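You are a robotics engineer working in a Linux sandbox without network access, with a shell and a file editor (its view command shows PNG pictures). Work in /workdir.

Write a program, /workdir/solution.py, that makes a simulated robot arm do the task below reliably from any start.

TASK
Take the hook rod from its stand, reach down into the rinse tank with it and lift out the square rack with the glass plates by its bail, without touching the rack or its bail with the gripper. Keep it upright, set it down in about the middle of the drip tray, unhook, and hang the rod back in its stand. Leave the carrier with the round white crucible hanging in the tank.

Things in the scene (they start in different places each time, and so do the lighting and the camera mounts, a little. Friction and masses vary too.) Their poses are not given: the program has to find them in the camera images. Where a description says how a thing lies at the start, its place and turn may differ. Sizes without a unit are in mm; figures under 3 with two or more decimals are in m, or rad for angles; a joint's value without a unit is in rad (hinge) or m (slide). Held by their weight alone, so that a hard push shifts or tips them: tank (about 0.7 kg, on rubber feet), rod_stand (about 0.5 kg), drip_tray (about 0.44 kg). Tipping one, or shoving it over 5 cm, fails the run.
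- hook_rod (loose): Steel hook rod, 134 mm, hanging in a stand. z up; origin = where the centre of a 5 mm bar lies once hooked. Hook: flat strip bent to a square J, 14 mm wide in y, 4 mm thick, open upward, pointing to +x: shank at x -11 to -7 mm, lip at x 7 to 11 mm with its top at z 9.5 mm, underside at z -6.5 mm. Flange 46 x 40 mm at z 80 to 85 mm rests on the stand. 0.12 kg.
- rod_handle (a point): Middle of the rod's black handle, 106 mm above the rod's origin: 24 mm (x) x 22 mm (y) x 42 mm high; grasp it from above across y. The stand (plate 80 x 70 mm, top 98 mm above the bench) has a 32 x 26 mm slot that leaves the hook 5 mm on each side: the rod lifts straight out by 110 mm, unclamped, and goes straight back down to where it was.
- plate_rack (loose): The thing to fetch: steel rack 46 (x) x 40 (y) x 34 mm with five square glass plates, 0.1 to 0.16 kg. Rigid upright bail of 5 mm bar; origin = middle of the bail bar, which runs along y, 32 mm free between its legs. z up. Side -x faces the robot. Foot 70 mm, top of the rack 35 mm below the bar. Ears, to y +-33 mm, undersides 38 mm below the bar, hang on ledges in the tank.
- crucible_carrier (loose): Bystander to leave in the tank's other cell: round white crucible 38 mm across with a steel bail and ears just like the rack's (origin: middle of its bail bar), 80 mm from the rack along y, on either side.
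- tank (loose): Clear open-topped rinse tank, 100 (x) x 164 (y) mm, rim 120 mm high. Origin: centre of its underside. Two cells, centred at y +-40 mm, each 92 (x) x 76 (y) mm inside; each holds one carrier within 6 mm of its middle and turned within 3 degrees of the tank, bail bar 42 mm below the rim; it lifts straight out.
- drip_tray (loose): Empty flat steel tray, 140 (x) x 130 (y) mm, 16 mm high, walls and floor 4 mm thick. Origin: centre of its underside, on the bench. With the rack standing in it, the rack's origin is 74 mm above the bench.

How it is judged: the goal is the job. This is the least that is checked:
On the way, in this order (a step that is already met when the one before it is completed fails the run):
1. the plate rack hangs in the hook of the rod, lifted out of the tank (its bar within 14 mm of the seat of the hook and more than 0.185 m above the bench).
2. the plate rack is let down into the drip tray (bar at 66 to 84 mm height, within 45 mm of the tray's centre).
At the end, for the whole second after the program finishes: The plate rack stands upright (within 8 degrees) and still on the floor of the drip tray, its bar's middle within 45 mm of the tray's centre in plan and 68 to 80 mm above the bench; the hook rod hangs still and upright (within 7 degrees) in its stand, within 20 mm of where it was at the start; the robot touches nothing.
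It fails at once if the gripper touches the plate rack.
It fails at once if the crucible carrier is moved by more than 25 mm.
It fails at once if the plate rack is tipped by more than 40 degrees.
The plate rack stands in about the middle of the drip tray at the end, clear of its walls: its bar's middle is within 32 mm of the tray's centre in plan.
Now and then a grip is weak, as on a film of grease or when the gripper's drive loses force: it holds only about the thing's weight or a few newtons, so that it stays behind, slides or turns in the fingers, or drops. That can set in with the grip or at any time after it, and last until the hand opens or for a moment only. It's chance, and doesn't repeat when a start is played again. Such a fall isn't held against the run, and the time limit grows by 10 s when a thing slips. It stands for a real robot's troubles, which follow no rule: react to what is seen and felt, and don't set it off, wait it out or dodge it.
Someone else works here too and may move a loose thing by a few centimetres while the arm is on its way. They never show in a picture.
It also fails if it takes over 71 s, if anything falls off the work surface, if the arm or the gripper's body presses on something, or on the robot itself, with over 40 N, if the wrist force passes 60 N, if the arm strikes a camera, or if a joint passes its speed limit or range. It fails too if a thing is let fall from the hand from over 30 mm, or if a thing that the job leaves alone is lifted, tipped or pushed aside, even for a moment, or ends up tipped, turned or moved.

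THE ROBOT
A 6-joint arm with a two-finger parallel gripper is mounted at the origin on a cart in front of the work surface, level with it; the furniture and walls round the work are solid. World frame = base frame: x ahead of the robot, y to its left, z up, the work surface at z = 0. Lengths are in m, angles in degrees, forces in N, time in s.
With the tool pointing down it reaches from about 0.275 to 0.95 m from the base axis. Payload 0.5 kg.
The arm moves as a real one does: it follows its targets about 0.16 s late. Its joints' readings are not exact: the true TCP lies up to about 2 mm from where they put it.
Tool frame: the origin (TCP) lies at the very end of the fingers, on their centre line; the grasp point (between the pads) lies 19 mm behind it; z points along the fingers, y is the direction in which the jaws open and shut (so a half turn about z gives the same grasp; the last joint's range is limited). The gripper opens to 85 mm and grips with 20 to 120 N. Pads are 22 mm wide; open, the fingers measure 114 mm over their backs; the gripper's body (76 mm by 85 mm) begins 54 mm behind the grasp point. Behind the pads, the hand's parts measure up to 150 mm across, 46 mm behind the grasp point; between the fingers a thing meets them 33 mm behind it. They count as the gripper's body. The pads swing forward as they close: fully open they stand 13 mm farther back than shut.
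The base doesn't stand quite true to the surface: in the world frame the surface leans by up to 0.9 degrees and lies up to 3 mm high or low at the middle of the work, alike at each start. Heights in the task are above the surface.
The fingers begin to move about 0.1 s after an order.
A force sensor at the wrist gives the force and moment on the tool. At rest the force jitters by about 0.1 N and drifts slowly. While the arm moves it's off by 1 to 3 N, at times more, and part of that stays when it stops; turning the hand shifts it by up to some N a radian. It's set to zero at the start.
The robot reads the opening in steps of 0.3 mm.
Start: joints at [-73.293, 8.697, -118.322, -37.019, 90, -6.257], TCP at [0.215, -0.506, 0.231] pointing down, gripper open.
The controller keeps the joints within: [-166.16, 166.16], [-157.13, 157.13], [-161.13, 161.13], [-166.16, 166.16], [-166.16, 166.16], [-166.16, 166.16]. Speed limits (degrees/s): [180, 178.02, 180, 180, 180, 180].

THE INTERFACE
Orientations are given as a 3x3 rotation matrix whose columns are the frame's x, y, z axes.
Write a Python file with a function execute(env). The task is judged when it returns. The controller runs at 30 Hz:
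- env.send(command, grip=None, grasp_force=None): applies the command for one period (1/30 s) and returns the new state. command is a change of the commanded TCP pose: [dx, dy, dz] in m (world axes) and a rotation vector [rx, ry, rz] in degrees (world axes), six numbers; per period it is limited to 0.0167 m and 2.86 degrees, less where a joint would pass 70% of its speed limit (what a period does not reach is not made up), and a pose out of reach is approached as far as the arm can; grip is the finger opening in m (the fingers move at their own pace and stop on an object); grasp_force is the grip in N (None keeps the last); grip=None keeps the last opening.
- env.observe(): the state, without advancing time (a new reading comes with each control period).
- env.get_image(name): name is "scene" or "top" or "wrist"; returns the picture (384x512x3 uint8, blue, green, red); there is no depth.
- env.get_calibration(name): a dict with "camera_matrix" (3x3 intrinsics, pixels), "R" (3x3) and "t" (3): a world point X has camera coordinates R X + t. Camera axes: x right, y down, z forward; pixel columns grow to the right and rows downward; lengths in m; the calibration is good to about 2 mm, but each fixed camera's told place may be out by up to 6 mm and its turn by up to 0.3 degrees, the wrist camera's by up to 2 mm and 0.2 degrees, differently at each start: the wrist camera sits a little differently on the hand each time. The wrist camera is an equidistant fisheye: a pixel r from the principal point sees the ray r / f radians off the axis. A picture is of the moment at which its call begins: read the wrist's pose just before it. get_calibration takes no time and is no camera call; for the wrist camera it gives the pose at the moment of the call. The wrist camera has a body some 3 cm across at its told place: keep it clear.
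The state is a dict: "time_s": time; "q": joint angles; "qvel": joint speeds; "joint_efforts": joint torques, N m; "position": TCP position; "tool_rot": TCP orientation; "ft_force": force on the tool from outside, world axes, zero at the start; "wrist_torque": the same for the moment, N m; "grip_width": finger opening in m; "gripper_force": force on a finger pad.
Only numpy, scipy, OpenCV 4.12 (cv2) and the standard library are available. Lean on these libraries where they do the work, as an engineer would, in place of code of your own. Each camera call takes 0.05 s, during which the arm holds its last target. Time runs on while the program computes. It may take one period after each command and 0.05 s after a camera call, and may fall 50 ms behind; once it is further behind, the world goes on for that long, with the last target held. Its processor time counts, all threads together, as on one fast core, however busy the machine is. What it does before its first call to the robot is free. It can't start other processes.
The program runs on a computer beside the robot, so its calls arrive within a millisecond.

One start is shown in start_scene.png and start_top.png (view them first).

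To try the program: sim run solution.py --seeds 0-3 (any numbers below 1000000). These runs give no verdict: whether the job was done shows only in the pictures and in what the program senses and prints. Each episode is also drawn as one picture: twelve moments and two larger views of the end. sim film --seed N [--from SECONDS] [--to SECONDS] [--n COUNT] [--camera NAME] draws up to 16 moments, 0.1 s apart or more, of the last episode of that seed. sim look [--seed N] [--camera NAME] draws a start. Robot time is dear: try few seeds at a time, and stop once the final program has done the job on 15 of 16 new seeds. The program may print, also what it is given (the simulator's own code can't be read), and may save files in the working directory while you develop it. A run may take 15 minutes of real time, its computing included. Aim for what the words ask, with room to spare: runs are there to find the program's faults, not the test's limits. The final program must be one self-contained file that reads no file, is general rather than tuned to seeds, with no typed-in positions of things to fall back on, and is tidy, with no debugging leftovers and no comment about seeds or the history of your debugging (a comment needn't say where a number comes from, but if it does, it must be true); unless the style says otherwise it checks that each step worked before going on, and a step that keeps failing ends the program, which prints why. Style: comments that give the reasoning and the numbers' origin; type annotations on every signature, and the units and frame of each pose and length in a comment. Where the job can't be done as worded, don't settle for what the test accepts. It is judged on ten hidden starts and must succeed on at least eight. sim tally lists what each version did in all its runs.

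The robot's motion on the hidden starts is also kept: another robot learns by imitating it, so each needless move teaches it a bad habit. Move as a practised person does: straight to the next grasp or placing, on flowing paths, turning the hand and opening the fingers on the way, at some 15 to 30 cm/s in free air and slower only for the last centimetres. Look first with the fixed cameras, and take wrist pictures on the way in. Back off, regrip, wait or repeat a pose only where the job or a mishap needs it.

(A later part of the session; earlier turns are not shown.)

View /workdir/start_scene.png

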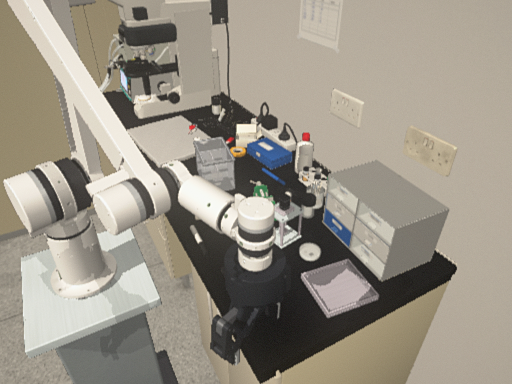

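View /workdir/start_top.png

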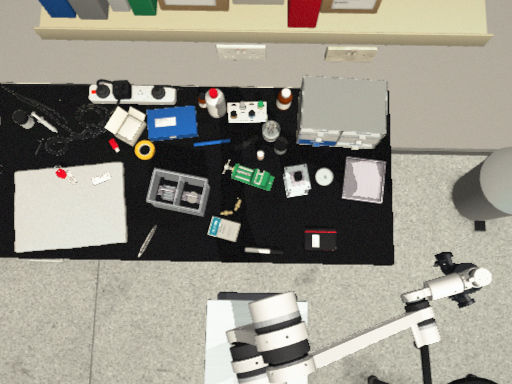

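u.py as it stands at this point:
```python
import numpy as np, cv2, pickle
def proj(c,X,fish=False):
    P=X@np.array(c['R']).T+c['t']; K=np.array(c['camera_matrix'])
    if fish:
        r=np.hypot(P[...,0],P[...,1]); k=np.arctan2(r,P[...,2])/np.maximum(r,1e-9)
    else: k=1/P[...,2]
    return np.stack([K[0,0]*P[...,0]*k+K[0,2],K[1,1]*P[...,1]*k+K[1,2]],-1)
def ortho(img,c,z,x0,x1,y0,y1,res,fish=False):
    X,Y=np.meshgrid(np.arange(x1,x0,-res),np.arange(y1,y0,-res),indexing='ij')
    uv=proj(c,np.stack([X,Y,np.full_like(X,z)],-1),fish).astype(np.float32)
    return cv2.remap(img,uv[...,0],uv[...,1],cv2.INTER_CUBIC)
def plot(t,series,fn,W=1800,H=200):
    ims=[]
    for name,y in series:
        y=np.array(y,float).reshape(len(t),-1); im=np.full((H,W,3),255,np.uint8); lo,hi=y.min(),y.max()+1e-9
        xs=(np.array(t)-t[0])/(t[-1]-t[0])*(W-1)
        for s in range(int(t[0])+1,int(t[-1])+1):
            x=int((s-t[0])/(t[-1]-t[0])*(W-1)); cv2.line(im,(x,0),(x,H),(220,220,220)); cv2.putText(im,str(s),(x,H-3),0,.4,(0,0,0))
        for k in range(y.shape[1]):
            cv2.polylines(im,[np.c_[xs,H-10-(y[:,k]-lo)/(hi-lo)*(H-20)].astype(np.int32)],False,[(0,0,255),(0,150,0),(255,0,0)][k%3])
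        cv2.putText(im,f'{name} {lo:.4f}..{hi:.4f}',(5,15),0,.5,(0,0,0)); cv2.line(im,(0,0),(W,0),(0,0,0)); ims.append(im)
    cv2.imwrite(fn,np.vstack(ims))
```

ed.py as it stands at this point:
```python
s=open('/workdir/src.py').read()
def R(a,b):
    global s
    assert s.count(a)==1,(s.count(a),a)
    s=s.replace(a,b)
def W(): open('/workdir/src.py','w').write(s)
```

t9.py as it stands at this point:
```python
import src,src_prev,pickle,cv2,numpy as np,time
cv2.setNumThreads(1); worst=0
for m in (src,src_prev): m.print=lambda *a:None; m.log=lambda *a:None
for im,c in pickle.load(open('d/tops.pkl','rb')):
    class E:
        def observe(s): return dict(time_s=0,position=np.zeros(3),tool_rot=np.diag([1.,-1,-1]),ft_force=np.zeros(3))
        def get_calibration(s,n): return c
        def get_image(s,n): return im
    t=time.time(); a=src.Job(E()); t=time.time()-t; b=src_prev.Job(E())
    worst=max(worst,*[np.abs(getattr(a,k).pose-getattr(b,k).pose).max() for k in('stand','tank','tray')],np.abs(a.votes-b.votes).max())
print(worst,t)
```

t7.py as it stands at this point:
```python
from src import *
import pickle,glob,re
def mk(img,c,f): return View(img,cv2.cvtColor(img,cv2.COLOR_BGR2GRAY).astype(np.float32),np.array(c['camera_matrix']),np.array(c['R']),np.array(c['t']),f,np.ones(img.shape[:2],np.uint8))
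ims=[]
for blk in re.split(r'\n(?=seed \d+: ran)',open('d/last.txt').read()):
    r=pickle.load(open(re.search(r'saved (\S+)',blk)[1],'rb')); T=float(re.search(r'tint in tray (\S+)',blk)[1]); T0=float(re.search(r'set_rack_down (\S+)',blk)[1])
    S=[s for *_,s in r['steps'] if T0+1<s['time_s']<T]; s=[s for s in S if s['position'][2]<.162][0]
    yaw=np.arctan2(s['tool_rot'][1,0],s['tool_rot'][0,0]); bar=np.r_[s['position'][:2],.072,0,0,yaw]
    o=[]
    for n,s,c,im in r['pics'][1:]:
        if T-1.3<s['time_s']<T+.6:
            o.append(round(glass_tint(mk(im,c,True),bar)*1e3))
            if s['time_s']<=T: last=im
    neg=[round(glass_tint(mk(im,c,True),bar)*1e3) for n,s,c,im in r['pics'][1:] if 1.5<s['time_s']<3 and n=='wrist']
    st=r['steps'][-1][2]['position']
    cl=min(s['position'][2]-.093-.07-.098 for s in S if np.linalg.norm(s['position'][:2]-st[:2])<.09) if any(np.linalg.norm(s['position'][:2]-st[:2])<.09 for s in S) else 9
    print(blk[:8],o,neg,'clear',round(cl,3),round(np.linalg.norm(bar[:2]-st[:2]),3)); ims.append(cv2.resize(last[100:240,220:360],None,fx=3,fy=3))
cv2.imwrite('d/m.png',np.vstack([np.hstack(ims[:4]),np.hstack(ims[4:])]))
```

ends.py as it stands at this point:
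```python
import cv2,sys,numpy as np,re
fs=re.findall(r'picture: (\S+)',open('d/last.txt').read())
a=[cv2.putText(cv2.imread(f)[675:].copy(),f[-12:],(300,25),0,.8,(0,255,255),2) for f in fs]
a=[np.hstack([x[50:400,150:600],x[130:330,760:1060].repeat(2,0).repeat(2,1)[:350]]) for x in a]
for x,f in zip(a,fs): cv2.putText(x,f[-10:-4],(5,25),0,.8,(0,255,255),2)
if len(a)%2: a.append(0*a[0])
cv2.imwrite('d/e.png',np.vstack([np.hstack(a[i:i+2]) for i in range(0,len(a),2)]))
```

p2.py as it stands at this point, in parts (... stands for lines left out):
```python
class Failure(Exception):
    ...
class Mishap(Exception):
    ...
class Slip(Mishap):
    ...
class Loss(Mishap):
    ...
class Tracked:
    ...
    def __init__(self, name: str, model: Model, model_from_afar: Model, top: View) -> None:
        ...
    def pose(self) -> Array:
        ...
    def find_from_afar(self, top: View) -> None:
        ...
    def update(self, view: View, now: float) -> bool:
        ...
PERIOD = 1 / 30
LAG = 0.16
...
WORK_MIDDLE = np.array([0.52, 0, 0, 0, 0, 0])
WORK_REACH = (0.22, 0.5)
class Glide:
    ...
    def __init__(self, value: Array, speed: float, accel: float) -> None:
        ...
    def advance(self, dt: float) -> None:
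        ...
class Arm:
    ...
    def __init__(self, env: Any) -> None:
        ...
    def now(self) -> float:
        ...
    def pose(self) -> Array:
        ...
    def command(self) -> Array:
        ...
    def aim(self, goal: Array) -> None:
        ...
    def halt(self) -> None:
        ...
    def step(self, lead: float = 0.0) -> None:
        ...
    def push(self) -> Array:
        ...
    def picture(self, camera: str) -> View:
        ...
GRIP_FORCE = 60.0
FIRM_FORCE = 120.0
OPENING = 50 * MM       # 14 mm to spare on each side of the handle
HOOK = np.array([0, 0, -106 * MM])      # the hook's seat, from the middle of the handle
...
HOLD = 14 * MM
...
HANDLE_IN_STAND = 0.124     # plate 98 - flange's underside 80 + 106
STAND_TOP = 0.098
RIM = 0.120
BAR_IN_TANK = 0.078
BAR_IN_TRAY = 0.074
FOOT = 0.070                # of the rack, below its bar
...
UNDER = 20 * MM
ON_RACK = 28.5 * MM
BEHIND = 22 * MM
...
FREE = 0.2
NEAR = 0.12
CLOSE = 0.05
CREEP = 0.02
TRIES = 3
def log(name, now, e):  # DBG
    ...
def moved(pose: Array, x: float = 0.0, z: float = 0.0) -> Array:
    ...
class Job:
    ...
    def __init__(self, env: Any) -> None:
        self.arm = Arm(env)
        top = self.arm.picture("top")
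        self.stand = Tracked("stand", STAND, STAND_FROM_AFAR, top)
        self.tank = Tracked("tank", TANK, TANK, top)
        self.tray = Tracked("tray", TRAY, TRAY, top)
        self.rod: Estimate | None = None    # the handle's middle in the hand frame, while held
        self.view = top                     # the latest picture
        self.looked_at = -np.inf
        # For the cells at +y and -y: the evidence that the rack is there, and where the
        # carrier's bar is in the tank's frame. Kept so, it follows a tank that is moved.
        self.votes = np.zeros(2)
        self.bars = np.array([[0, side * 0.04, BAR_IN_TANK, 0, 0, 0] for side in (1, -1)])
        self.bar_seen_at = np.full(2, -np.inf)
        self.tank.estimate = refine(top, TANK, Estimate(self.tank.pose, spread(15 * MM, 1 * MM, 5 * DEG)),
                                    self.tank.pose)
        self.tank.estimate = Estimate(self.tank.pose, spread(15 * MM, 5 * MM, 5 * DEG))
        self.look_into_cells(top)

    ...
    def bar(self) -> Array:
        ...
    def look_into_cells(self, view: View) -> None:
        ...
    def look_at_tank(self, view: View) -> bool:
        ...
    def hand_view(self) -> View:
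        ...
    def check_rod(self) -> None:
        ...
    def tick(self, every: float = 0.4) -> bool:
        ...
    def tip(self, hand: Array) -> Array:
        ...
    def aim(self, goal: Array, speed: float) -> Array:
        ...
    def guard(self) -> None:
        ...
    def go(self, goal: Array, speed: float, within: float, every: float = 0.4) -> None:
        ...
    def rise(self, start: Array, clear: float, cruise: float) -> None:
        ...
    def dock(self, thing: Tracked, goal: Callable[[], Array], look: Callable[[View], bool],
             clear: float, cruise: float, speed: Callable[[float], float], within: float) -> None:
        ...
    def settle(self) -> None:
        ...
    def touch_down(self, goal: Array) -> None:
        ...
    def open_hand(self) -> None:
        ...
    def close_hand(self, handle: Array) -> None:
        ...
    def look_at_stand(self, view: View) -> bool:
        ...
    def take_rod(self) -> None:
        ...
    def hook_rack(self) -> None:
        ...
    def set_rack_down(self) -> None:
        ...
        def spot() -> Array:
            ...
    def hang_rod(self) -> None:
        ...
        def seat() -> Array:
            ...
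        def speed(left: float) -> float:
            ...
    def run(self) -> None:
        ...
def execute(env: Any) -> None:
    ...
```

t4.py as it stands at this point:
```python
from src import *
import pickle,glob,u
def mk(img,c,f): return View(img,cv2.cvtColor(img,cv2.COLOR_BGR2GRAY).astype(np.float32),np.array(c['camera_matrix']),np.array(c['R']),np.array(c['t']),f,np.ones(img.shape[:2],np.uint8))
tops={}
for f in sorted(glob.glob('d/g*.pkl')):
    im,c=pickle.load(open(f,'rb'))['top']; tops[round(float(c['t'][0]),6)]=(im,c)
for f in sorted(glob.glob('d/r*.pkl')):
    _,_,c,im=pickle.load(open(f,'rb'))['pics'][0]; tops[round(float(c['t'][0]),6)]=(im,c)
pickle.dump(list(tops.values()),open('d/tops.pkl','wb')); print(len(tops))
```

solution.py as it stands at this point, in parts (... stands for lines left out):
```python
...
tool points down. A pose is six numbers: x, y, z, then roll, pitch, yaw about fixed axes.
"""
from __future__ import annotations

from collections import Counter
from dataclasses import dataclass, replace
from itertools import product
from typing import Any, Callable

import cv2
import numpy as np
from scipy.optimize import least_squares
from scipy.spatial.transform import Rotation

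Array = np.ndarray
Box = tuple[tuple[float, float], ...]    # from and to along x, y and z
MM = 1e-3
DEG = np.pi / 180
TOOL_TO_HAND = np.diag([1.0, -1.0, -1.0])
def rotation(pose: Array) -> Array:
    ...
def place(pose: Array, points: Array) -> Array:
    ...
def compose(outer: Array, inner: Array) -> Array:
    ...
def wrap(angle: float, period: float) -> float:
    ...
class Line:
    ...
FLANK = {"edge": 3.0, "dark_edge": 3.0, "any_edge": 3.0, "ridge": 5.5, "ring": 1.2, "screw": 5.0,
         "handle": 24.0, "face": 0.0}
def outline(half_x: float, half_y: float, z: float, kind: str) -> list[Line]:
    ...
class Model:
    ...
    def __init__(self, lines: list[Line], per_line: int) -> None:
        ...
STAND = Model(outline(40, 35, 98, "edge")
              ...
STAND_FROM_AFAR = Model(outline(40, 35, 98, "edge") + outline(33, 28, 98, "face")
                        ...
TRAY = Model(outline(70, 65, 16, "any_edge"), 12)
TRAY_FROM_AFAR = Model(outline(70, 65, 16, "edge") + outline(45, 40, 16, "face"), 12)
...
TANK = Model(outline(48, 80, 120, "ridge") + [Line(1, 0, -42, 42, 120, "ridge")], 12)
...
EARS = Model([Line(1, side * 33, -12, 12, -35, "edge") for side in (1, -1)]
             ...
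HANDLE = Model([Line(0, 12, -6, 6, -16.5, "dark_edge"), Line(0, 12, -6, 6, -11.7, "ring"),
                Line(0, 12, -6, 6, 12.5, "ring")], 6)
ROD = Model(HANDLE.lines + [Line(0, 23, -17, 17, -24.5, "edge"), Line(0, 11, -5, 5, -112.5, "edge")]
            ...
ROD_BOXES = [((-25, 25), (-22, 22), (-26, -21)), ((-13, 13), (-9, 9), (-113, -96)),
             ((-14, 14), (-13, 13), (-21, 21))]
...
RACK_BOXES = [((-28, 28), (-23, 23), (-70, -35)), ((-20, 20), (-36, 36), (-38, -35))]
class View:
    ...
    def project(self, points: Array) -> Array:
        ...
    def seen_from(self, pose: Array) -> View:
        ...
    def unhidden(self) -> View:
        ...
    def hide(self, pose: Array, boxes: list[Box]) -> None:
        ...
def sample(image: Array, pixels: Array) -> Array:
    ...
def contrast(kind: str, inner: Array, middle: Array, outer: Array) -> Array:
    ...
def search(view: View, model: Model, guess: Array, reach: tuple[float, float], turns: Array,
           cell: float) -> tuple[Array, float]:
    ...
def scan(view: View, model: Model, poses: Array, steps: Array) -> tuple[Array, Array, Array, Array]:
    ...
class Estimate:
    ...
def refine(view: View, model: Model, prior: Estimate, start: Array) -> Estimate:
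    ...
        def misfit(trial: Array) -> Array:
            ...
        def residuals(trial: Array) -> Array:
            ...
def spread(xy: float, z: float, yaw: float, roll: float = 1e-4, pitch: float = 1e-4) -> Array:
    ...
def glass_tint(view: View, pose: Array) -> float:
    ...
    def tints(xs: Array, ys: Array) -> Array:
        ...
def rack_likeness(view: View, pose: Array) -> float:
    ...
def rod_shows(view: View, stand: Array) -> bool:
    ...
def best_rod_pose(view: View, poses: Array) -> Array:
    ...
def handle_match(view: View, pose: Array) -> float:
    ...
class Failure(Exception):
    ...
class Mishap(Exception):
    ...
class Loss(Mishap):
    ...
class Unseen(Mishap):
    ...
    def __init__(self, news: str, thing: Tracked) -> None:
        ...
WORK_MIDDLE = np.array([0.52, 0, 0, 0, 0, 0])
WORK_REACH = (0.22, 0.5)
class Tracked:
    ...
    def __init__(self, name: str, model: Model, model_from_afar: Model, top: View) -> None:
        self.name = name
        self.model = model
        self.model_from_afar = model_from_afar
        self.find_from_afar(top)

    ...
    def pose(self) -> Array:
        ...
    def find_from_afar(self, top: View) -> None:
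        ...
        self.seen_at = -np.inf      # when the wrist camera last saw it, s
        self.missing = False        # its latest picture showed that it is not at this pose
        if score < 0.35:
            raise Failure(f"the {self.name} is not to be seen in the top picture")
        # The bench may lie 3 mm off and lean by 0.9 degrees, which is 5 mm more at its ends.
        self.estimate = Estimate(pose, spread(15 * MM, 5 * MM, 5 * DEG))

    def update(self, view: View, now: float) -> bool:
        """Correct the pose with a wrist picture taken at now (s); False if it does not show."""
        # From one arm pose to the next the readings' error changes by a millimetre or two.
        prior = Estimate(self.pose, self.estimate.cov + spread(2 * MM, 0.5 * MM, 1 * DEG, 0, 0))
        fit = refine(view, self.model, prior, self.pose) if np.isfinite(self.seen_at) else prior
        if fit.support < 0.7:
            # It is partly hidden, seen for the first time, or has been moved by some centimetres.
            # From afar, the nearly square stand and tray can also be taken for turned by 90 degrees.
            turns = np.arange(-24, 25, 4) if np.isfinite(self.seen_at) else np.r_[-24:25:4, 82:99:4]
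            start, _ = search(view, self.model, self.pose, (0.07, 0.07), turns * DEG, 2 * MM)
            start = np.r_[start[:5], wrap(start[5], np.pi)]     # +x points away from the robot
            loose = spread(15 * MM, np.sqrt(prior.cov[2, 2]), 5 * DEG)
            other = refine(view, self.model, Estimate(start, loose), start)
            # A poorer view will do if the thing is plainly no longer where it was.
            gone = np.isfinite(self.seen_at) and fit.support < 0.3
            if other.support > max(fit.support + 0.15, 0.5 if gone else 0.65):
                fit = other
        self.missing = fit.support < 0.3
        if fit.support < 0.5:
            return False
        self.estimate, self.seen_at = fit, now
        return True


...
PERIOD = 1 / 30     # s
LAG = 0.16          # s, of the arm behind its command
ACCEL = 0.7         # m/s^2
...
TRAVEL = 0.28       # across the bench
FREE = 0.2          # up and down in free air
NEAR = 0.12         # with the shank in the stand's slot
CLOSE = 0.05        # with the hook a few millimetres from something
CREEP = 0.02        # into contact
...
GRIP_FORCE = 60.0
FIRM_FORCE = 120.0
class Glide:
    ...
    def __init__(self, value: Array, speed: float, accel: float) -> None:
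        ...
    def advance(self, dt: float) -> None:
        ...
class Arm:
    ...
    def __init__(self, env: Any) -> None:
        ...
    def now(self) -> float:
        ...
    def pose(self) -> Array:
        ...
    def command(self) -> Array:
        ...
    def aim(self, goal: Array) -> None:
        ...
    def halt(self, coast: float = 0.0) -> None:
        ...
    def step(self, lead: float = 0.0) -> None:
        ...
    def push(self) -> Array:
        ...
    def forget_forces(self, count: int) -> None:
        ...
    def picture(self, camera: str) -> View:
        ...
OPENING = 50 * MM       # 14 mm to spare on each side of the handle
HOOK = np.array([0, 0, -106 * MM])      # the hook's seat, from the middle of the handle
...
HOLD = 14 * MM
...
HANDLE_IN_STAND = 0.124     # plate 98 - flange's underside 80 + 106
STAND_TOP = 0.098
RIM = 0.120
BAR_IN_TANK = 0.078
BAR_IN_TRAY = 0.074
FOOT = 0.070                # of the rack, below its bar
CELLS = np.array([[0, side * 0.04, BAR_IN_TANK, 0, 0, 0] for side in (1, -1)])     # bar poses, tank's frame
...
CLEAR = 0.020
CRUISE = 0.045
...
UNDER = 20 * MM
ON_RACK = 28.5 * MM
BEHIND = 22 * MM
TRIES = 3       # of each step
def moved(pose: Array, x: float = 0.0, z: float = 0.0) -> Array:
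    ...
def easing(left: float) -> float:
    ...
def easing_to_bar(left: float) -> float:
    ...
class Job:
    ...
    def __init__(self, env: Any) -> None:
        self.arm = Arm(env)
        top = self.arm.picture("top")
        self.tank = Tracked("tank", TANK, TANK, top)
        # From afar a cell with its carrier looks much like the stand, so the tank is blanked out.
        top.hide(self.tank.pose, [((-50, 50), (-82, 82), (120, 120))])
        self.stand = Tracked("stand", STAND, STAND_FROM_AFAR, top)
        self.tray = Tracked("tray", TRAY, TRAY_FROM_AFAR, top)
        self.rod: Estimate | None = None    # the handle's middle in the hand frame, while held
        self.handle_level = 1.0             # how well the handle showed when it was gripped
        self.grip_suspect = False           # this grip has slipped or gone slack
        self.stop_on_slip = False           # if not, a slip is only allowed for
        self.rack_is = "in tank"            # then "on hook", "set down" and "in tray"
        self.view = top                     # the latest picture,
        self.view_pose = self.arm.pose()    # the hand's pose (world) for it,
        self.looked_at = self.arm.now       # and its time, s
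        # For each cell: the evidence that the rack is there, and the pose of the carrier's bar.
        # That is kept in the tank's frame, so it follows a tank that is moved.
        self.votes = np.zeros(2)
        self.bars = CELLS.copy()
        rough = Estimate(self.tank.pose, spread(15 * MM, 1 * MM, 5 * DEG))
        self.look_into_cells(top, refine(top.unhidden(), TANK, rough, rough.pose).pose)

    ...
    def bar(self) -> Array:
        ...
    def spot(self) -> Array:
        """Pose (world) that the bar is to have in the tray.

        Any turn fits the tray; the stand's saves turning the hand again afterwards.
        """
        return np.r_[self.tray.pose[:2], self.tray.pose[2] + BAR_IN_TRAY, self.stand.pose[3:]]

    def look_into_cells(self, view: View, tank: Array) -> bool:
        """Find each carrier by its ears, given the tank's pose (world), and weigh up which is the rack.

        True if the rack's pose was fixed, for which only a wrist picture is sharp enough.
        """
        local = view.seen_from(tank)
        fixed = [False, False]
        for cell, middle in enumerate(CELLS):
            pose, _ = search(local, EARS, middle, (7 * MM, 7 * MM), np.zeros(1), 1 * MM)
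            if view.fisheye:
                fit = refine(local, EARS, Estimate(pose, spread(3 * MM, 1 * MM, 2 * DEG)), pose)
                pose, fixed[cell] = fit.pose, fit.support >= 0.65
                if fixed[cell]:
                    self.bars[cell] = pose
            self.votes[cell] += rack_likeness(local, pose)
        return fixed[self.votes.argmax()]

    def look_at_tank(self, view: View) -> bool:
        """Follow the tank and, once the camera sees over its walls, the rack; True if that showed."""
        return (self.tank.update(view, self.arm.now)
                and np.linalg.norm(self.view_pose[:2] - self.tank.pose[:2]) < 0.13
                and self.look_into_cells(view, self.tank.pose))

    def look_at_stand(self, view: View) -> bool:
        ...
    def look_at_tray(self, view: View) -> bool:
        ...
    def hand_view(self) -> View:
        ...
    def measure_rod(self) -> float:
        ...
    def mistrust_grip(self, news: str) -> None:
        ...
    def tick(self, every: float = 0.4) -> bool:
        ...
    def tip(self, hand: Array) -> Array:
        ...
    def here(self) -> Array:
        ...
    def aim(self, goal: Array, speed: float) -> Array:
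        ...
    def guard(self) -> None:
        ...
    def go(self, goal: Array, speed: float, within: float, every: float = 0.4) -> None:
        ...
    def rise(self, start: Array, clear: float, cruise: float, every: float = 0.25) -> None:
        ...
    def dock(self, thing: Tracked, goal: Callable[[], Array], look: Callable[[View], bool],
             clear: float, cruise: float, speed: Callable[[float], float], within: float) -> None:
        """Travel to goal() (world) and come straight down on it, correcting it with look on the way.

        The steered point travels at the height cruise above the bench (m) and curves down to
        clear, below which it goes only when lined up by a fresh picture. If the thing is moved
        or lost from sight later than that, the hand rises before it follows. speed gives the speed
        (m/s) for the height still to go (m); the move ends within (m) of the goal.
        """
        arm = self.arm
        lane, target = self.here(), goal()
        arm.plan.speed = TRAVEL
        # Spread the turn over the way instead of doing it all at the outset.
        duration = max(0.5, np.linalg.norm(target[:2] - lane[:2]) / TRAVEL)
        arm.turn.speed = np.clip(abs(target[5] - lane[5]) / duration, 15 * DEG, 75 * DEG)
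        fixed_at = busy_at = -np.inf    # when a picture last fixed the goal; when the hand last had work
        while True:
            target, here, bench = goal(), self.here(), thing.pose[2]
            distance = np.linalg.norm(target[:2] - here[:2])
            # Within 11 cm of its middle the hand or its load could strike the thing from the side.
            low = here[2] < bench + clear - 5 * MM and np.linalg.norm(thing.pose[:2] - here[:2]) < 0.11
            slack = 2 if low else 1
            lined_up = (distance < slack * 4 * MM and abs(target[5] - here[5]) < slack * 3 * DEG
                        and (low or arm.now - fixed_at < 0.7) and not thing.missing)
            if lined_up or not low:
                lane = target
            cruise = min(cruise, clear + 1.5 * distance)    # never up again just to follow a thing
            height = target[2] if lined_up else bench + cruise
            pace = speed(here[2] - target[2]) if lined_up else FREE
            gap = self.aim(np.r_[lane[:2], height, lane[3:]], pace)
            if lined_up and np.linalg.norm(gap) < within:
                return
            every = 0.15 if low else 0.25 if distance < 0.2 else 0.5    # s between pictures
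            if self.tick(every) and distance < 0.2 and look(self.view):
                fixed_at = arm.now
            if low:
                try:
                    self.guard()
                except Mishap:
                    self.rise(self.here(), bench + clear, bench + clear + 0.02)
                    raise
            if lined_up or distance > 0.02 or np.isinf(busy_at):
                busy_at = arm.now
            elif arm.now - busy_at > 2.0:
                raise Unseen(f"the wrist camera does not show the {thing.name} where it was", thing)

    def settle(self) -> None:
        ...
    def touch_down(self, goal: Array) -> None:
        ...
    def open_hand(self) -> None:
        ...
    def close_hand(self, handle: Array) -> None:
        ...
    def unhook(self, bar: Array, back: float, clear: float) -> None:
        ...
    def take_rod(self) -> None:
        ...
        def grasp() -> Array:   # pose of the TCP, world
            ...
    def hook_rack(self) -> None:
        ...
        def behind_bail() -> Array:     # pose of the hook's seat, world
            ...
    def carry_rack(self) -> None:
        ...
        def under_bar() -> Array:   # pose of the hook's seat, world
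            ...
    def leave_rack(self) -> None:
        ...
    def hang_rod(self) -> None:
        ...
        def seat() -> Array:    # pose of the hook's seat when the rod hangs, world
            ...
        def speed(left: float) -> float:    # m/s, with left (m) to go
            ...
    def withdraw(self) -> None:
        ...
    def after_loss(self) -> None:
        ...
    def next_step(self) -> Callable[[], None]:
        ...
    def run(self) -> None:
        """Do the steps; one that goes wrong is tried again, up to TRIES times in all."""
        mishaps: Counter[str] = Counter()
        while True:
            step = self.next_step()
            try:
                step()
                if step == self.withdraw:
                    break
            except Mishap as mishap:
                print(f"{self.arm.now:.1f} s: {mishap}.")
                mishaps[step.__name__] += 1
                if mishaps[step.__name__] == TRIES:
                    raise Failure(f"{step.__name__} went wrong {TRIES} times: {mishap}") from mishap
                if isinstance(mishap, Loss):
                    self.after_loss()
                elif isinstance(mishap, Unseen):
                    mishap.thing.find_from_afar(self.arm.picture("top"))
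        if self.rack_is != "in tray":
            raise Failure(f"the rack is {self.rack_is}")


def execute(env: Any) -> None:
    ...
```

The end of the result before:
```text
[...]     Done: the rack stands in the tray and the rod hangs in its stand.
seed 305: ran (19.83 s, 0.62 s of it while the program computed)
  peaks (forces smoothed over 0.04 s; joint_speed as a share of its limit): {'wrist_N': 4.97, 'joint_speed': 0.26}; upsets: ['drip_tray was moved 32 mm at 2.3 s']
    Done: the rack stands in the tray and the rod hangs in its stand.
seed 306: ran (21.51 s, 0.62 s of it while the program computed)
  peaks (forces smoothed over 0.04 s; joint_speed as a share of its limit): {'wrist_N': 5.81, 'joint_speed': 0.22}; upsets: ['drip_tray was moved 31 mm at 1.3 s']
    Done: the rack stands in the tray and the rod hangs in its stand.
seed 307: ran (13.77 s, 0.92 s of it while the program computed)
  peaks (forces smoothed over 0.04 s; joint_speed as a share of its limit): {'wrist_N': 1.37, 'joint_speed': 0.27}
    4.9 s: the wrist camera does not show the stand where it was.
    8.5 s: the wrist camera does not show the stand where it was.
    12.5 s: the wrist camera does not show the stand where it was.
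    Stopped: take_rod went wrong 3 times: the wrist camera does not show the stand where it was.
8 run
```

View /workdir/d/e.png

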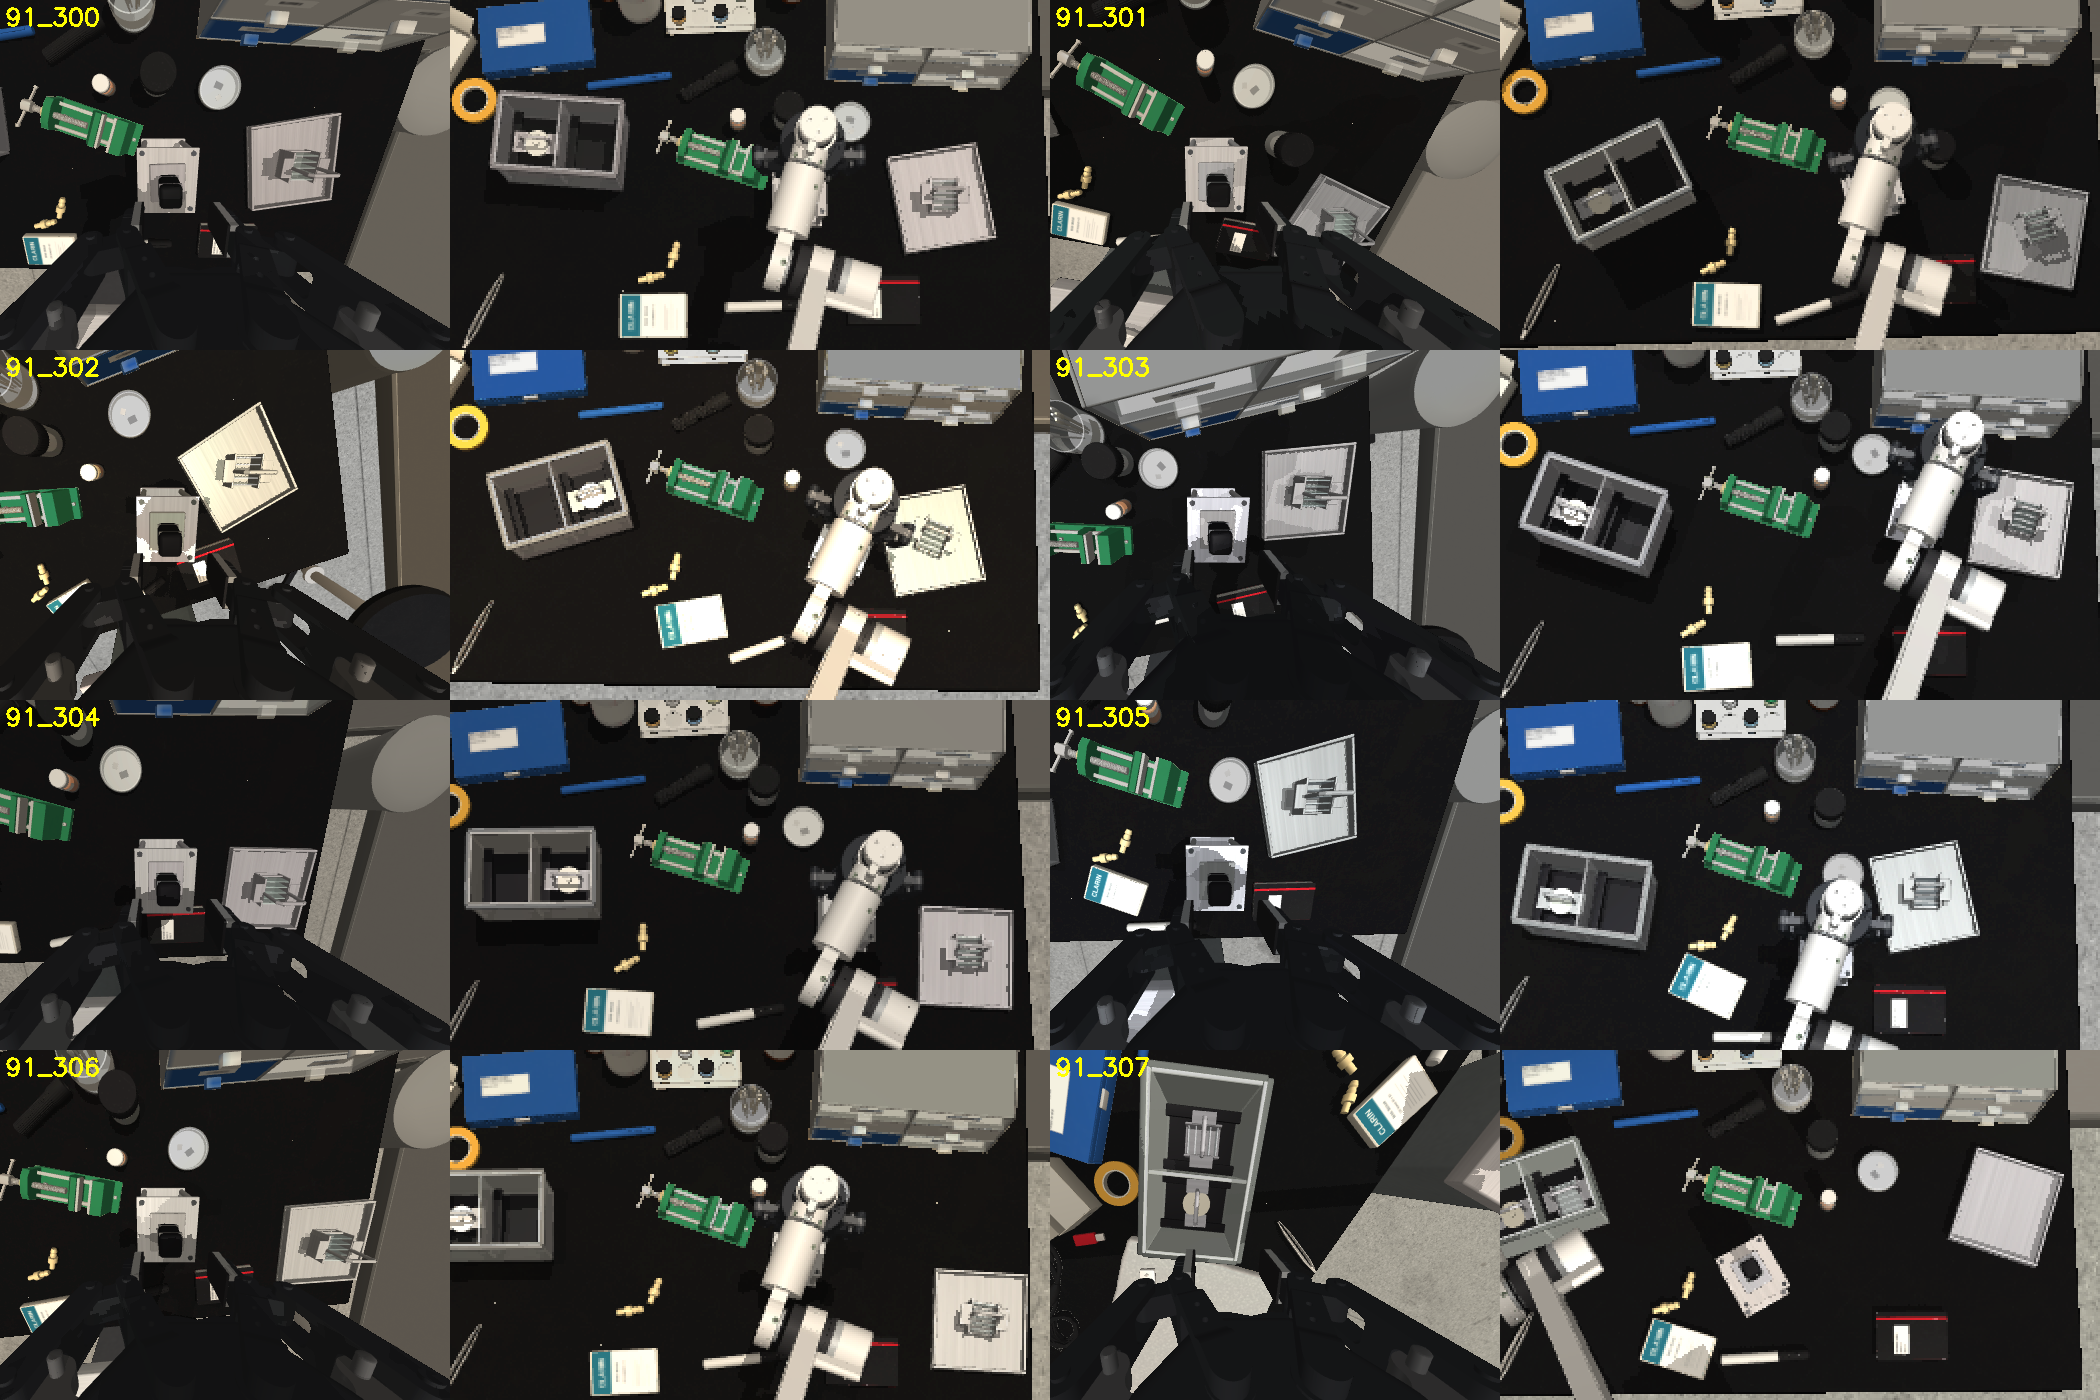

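```bash
cd /workdir; sed 's/if not name.startswith(("cell", "tray")) or e.support < 0.7: print/print/; s/^TRIES = 3/TRIES = 1/' src.py | cat - devtail.py > dev.py; sim run dev.py --seeds 307 > d/last.txt; cat d/last.txt; python3 - <<'E'
from u import *
import re
r=pickle.load(open(re.search(r'saved (\S+)',open('d/last.txt').read())[1],'rb'))
a=[im for n,s,c,im in r['pics']]
cv2.imwrite('d/m.png',np.vstack([np.hstack([cv2.resize(a[0][110:302,130:386],None,fx=2,fy=2),a[3],a[4]]),np.hstack([a[5],a[6],a[-1]])]))
E
```

View /workdir/d/m.png

```text
seed 307: ran (6.22 s, 0.59 s of it while the program computed)
  peaks (forces smoothed over 0.04 s; joint_speed as a share of its limit): {'wrist_N': 0.95, 'joint_speed': 0.25}
  printed:
    afar tank [0.535 0.328 0.349] 0.61
    afar stand [ 0.432  0.032 -1.047] 0.8
    afar tray [ 0.531 -0.33  -0.349] 0.87
         votes [-0.2   1.24]
    == take_rod 0.0
       2.23 stand  [432.   32.4   0. ] [  0.   0. -60.] 0.00
       2.51 stand  [424.2  19.4  -1.6] [-0.   0.  29.4] 0.73
       2.79 stand  [424.4  20.3  -3. ] [-0.  -0.  29.3] 0.98
       3.08 stand  [424.7  20.   -3.4] [-0.  -0.  29.2] 0.89
       3.36 stand  [424.7  19.9  -3.7] [-0.  -0.  29.2] 0.92
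       3.64 stand  [424.7  19.9  -3.8] [-0.  -0.  29.1] 0.92
       3.92 stand  [424.9  19.8  -3.7] [-0.  -0.  29.1] 0.89
       4.21 stand  [424.9  19.8  -3.7] [-0.  -0.  29.1] 0.87
       4.49 stand  [424.9  19.8  -3.9] [-0.  -0.  29.1] 0.90
       4.78 stand  [425.   19.8  -3.9] [-0.  -0.  29.1] 0.89
    4.9 s: the wrist camera does not show the stand where it was.
    Stopped: take_rod went wrong 1 times: the wrist camera does not show the stand where it was.
    saved /workdir/d/r27594_3230_939.pkl
seed 307 drawn, picture: /workdir/pics/film_92_307.png
1 run
```

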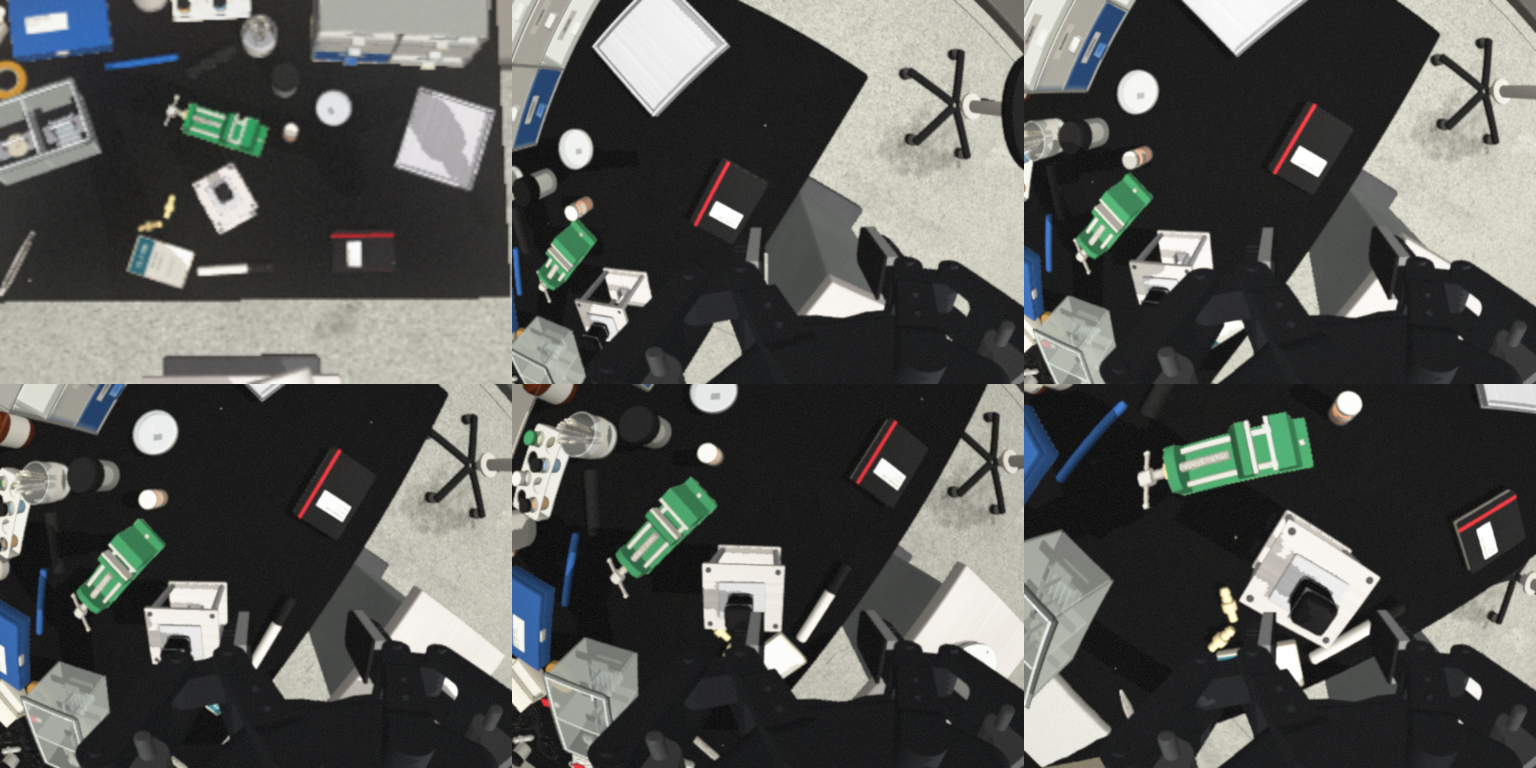

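```bash
cd /workdir; python3 t4.py; python3 - <<'E'
from ed import *
a=s.index("        self.find_from_afar(top)\n"); b=s.index("    def update(")
R(s[a:b],'''        self.estimate, self.score_from_afar = self.find_from_afar(top)
        if self.score_from_afar < 0.35:
            raise Failure(f"the {name} is not to be seen in the top picture")
        self.seen_at = -np.inf      # when the wrist camera last saw it, s
        self.missing = False        # its latest picture showed that it is not at this pose

    @property
    def pose(self) -> Array:
        """Pose (world) of its origin on the bench, so that z is the bench's height there."""
        return self.estimate.pose

    def find_from_afar(self, top: View) -> tuple[Estimate, float]:
        """Its rough pose (world) and score, from the top picture of where the arm works."""
        # A cell of 3 mm is about one of its pixels. All three things look the same after a half
        # turn from above; of the two poses, the one with +x away from the robot is taken.
        pose, score = search(replace(top, grey=top.grey * top.free), self.model_from_afar,
                             WORK_MIDDLE, WORK_REACH, np.arange(-90, 90, 5) * DEG, 3 * MM)
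        # That is too coarse to tell the length of a nearly square thing from its width.
        starts = (pose, np.r_[pose[:5], wrap(pose[5] + np.pi / 2, np.pi)])
        fits = [refine(top, self.model, Estimate(start, spread(5 * MM, 1 * MM, 3 * DEG)), start)
                for start in starts]
        print("afar", self.name, np.round(pose[[0, 1, 5]], 3), round(score, 2), [round(f.support, 2) for f in fits])  # DBG
        # The bench may lie 3 mm off and lean by 0.9 degrees, which is 5 mm more at its ends.
        return Estimate(max(fits, key=attrgetter("support")).pose, spread(15 * MM, 5 * MM, 5 * DEG)), score

    def search_again(self, top: View) -> None:
        """Start afresh from a new top picture, unless the match is poorer: the arm may hide it."""
        estimate, score = self.find_from_afar(top)
        if score > 0.95 * self.score_from_afar:
            self.estimate = estimate
        self.seen_at = -np.inf

''')
R("from typing","from operator import attrgetter\nfrom typing")
R("mishap.thing.find_from_afar(","mishap.thing.search_again(")
R('''        rough = Estimate(self.tank.pose, spread(15 * MM, 1 * MM, 5 * DEG))
        self.look_into_cells(top, refine(top.unhidden(), TANK, rough, rough.pose).pose)
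''','''        self.look_into_cells(top)
''')
R('''def look_into_cells(self, view: View, tank: Array) -> bool:
        """Find each carrier by its ears, given the tank's pose (world), and weigh up which is the rack.''','''def look_into_cells(self, view: View) -> bool:
        """Find each carrier by its ears, in the tank's frame, and weigh up which is the rack.''')
R("view.seen_from(tank)","view.seen_from(self.tank.pose)")
R("self.look_into_cells(view, self.tank.pose))","self.look_into_cells(view))")
R('''        lane, target = self.here(), goal()
        arm.plan.speed = TRAVEL
        # Spread the turn over the way instead of doing it all at the outset.
        duration = max(0.5, np.linalg.norm(target[:2] - lane[:2]) / TRAVEL)
        arm.turn.speed = np.clip(abs(target[5] - lane[5]) / duration, 15 * DEG, 75 * DEG)
        fixed_at = busy_at = -np.inf    # when a picture last fixed the goal; when the hand last had work
''','''        lane = self.here()              # the pose (world) that is steered for in plan
        arm.plan.speed, arm.turn.speed = TRAVEL, 15 * DEG
        fixed_at = -np.inf              # when a picture last fixed the goal, s
        busy_at = arm.now               # when the hand last had something to do but wait for that, s
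''')
R('''            # Within 11 cm of its middle''','''            askew = abs(target[5] - here[5])
            # Spread the turn over the way that is left instead of doing it all at the outset.
            arm.turn.speed = np.clip(askew / max(0.5, distance / TRAVEL), arm.turn.speed, 75 * DEG)
            # Within 11 cm of its middle''')
R("abs(target[5] - here[5]) < slack * 3 * DEG","askew < slack * 3 * DEG")
R("if lined_up or distance > 0.02 or np.isinf(busy_at):","if lined_up or distance > 0.02 or askew > 10 * DEG:")
W()
E
cat > t9.py <<'E'
import src,src_prev,pickle,cv2,numpy as np,time
cv2.setNumThreads(1); L=[]
for m in (src,src_prev): m.print=lambda *a:None; m.log=lambda *a:None
src.print=lambda *a:L.append(a)
for im,c in pickle.load(open('d/tops.pkl','rb')):
    class E:
        def observe(s): return dict(time_s=0,position=np.zeros(3),tool_rot=np.diag([1.,-1,-1]),ft_force=np.zeros(3))
        def get_calibration(s,n): return c
        def get_image(s,n): return im
    L.clear(); a=src.Job(E()); b=src_prev.Job(E())
    print([l[-1] for l in L[:3]],[round(np.degrees(getattr(j,k).pose[5])) for k in('stand','tank') for j in (a,b)],a.votes.round(1),b.votes.round(1))
E
python3 t9.py
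```

```text
39
[[0.97, 0.3], [0.94, 0.31], [0.94, 0.54]] [-22, -20, -20, -20] [-0.1  0.9] [-0.1  0.9]
[[0.93, 0.15], [0.69, 0.59], [0.96, 0.33]] [-15, -15, -2, 0] [-0.  1.] [-0.  1.]
[[0.82, 0.22], [0.58, 0.3], [0.85, 0.62]] [-24, -25, 5, 5] [0.1 1.1] [0.1 1. ]
[[0.87, 0.25], [0.75, 0.31], [0.98, 0.4]] [-6, -5, 18, 20] [1.1 0.1] [1.1 0.1]
[[0.98, 0.22], [0.75, 0.33], [0.92, 0.35]] [16, 15, -15, -15] [0.  0.7] [0.  0.8]
[[0.9, 0.35], [0.67, 0.38], [0.83, 0.6]] [2, 0, -17, -15] [0.5 0.6] [0.5 0.7]
[[0.85, 0.22], [0.92, 0.27], [0.75, 0.54]] [-1, 0, 1, 0] [1. 0.] [1.1 0. ]
[[0.88, 0.22], [0.64, 0.52], [0.9, 0.38]] [-34, -35, -14, -15] [-0.  1.] [-0.  1.]
[[1.0, 0.25], [0.72, 0.41], [0.96, 0.44]] [-4, -5, 17, 15] [ 1.4 -0.2] [ 1.4 -0.2]
[[0.93, 0.28], [0.67, 0.34], [0.96, 0.56]] [-9, -10, 15, 15] [-0.   1.2] [-0.   1.2]
[[0.95, 0.22], [0.59, 0.38], [0.9, 0.56]] [5, 5, 29, 30] [1.1 0.2] [1.1 0.2]
[[0.93, 0.22], [0.61, 0.39], [0.83, 0.71]] [10, 10, -21, -20] [-0.1  0.7] [-0.1  0.7]
[[0.82, 0.07], [0.77, 0.17], [0.81, 0.69]] [-15, -15, -14, -15] [0.7 0.1] [0.7 0.1]
[[0.92, 0.2], [0.8, 0.31], [0.98, 0.5]] [-25, -25, -10, -10] [ 1. -0.] [ 1.  -0.1]
[[1.0, 0.18], [0.61, 0.31], [0.98, 0.6]] [6, 5, 5, 5] [ 0.9 -0.1] [ 0.9 -0.1]
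[[0.95, 0.1], [0.5, 0.28], [0.75, 0.62]] [45, 45, 1, 0] [0.9 0.5] [0.9 0.5]
[[0.9, 0.2], [0.75, 0.42], [0.85, 0.65]] [-23, -25, 8, 10] [0.2 1.2] [0.2 1.2]
[[0.9, 0.13], [0.67, 0.23], [0.92, 0.33]] [-23, -25, 12, 10] [ 1.1 -0.2] [ 1.  -0.2]
[[0.9, 0.28], [0.7, 0.39], [0.77, 0.65]] [22, 20, 14, 15] [0.5 1. ] [0.4 1. ]
[[1.0, 0.15], [0.73, 0.23], [0.88, 0.69]] [-14, -15, -30, -30] [ 0.6 -0.1] [ 0.6 -0.1]
[[0.95, 0.3], [0.75, 0.38], [0.77, 0.62]] [42, 40, -26, -25] [0.1 0.5] [0.1 0.5]
[[0.82, 0.17], [0.69, 0.39], [0.81, 0.62]] [-4, -5, 15, 15] [1.3 0.2] [1.2 0.1]
[[0.97, 0.27], [0.42, 0.31], [0.98, 0.71]] [1, 0, -9, -10] [0.  0.6] [0.  0.6]
[[0.83, 0.42], [0.61, 0.31], [0.79, 0.81]] [-38, -40, -16, -15] [-0.1  0.4] [-0.1  0.4]
[[0.98, 0.17], [0.64, 0.38], [0.81, 0.56]] [-5, -5, -11, -10] [ 0.7 -0.1] [ 0.7 -0.1]
[[0.92, 0.1], [0.61, 0.39], [0.85, 0.54]] [-21, -20, 26, 25] [ 1.2 -0.1] [ 1.2 -0.1]
[[1.0, 0.13], [0.61, 0.38], [0.98, 0.73]] [5, 5, 9, 10] [-0.3  1.5] [-0.3  1.5]
[[0.85, 0.2], [0.95, 0.22], [0.81, 0.71]] [-26, -25, 13, 15] [0.2 1.1] [0.2 1.1]
[[0.93, 0.3], [0.72, 0.3], [0.71, 0.69]] [4, 5, -16, -15] [-0.1  0.7] [-0.1  0.7]
[[0.95, 0.23], [0.81, 0.31], [0.81, 0.33]] [32, 30, -16, -15] [ 0.7 -0.1] [ 0.7 -0.1]
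[[0.82, 0.08], [0.78, 0.36], [0.96, 0.33]] [1, 0, -29, -30] [-0.2  0.7] [-0.2  0.7]
[[0.98, 0.12], [0.77, 0.33], [0.96, 0.52]] [-6, -5, -15, -15] [ 1. -0.] [ 1. -0.]
[[1.0, 0.18], [0.58, 0.34], [1.0, 0.69]] [1, 0, 7, 5] [ 1.4 -0.1] [ 1.4 -0.1]
[[0.92, 0.22], [0.88, 0.39], [0.81, 0.62]] [0, 0, -25, -25] [0.6 0.1] [0.6 0.1]
[[0.92, 0.12], [0.84, 0.39], [0.85, 0.65]] [0, 0, 5, 5] [0.9 0.5] [0.9 0.5]
[[0.83, 0.18], [0.86, 0.34], [0.9, 0.69]] [0, 0, 10, 10] [0.6 0.1] [0.6 0.1]
[[0.93, 0.28], [0.7, 0.34], [0.85, 0.77]] [-18, -20, -18, -20] [0.1 0.8] [0.1 0.8]
[[0.98, 0.22], [0.5, 0.36], [0.88, 0.46]] [26, 25, 9, 10] [ 1.1 -0.1] [ 1.1 -0.1]
[[1.0, 0.03], [0.25, 0.64], [0.94, 0.38]] [29, -60, 19, 20] [-0.2  1.2] [-0.2  1.2]
```

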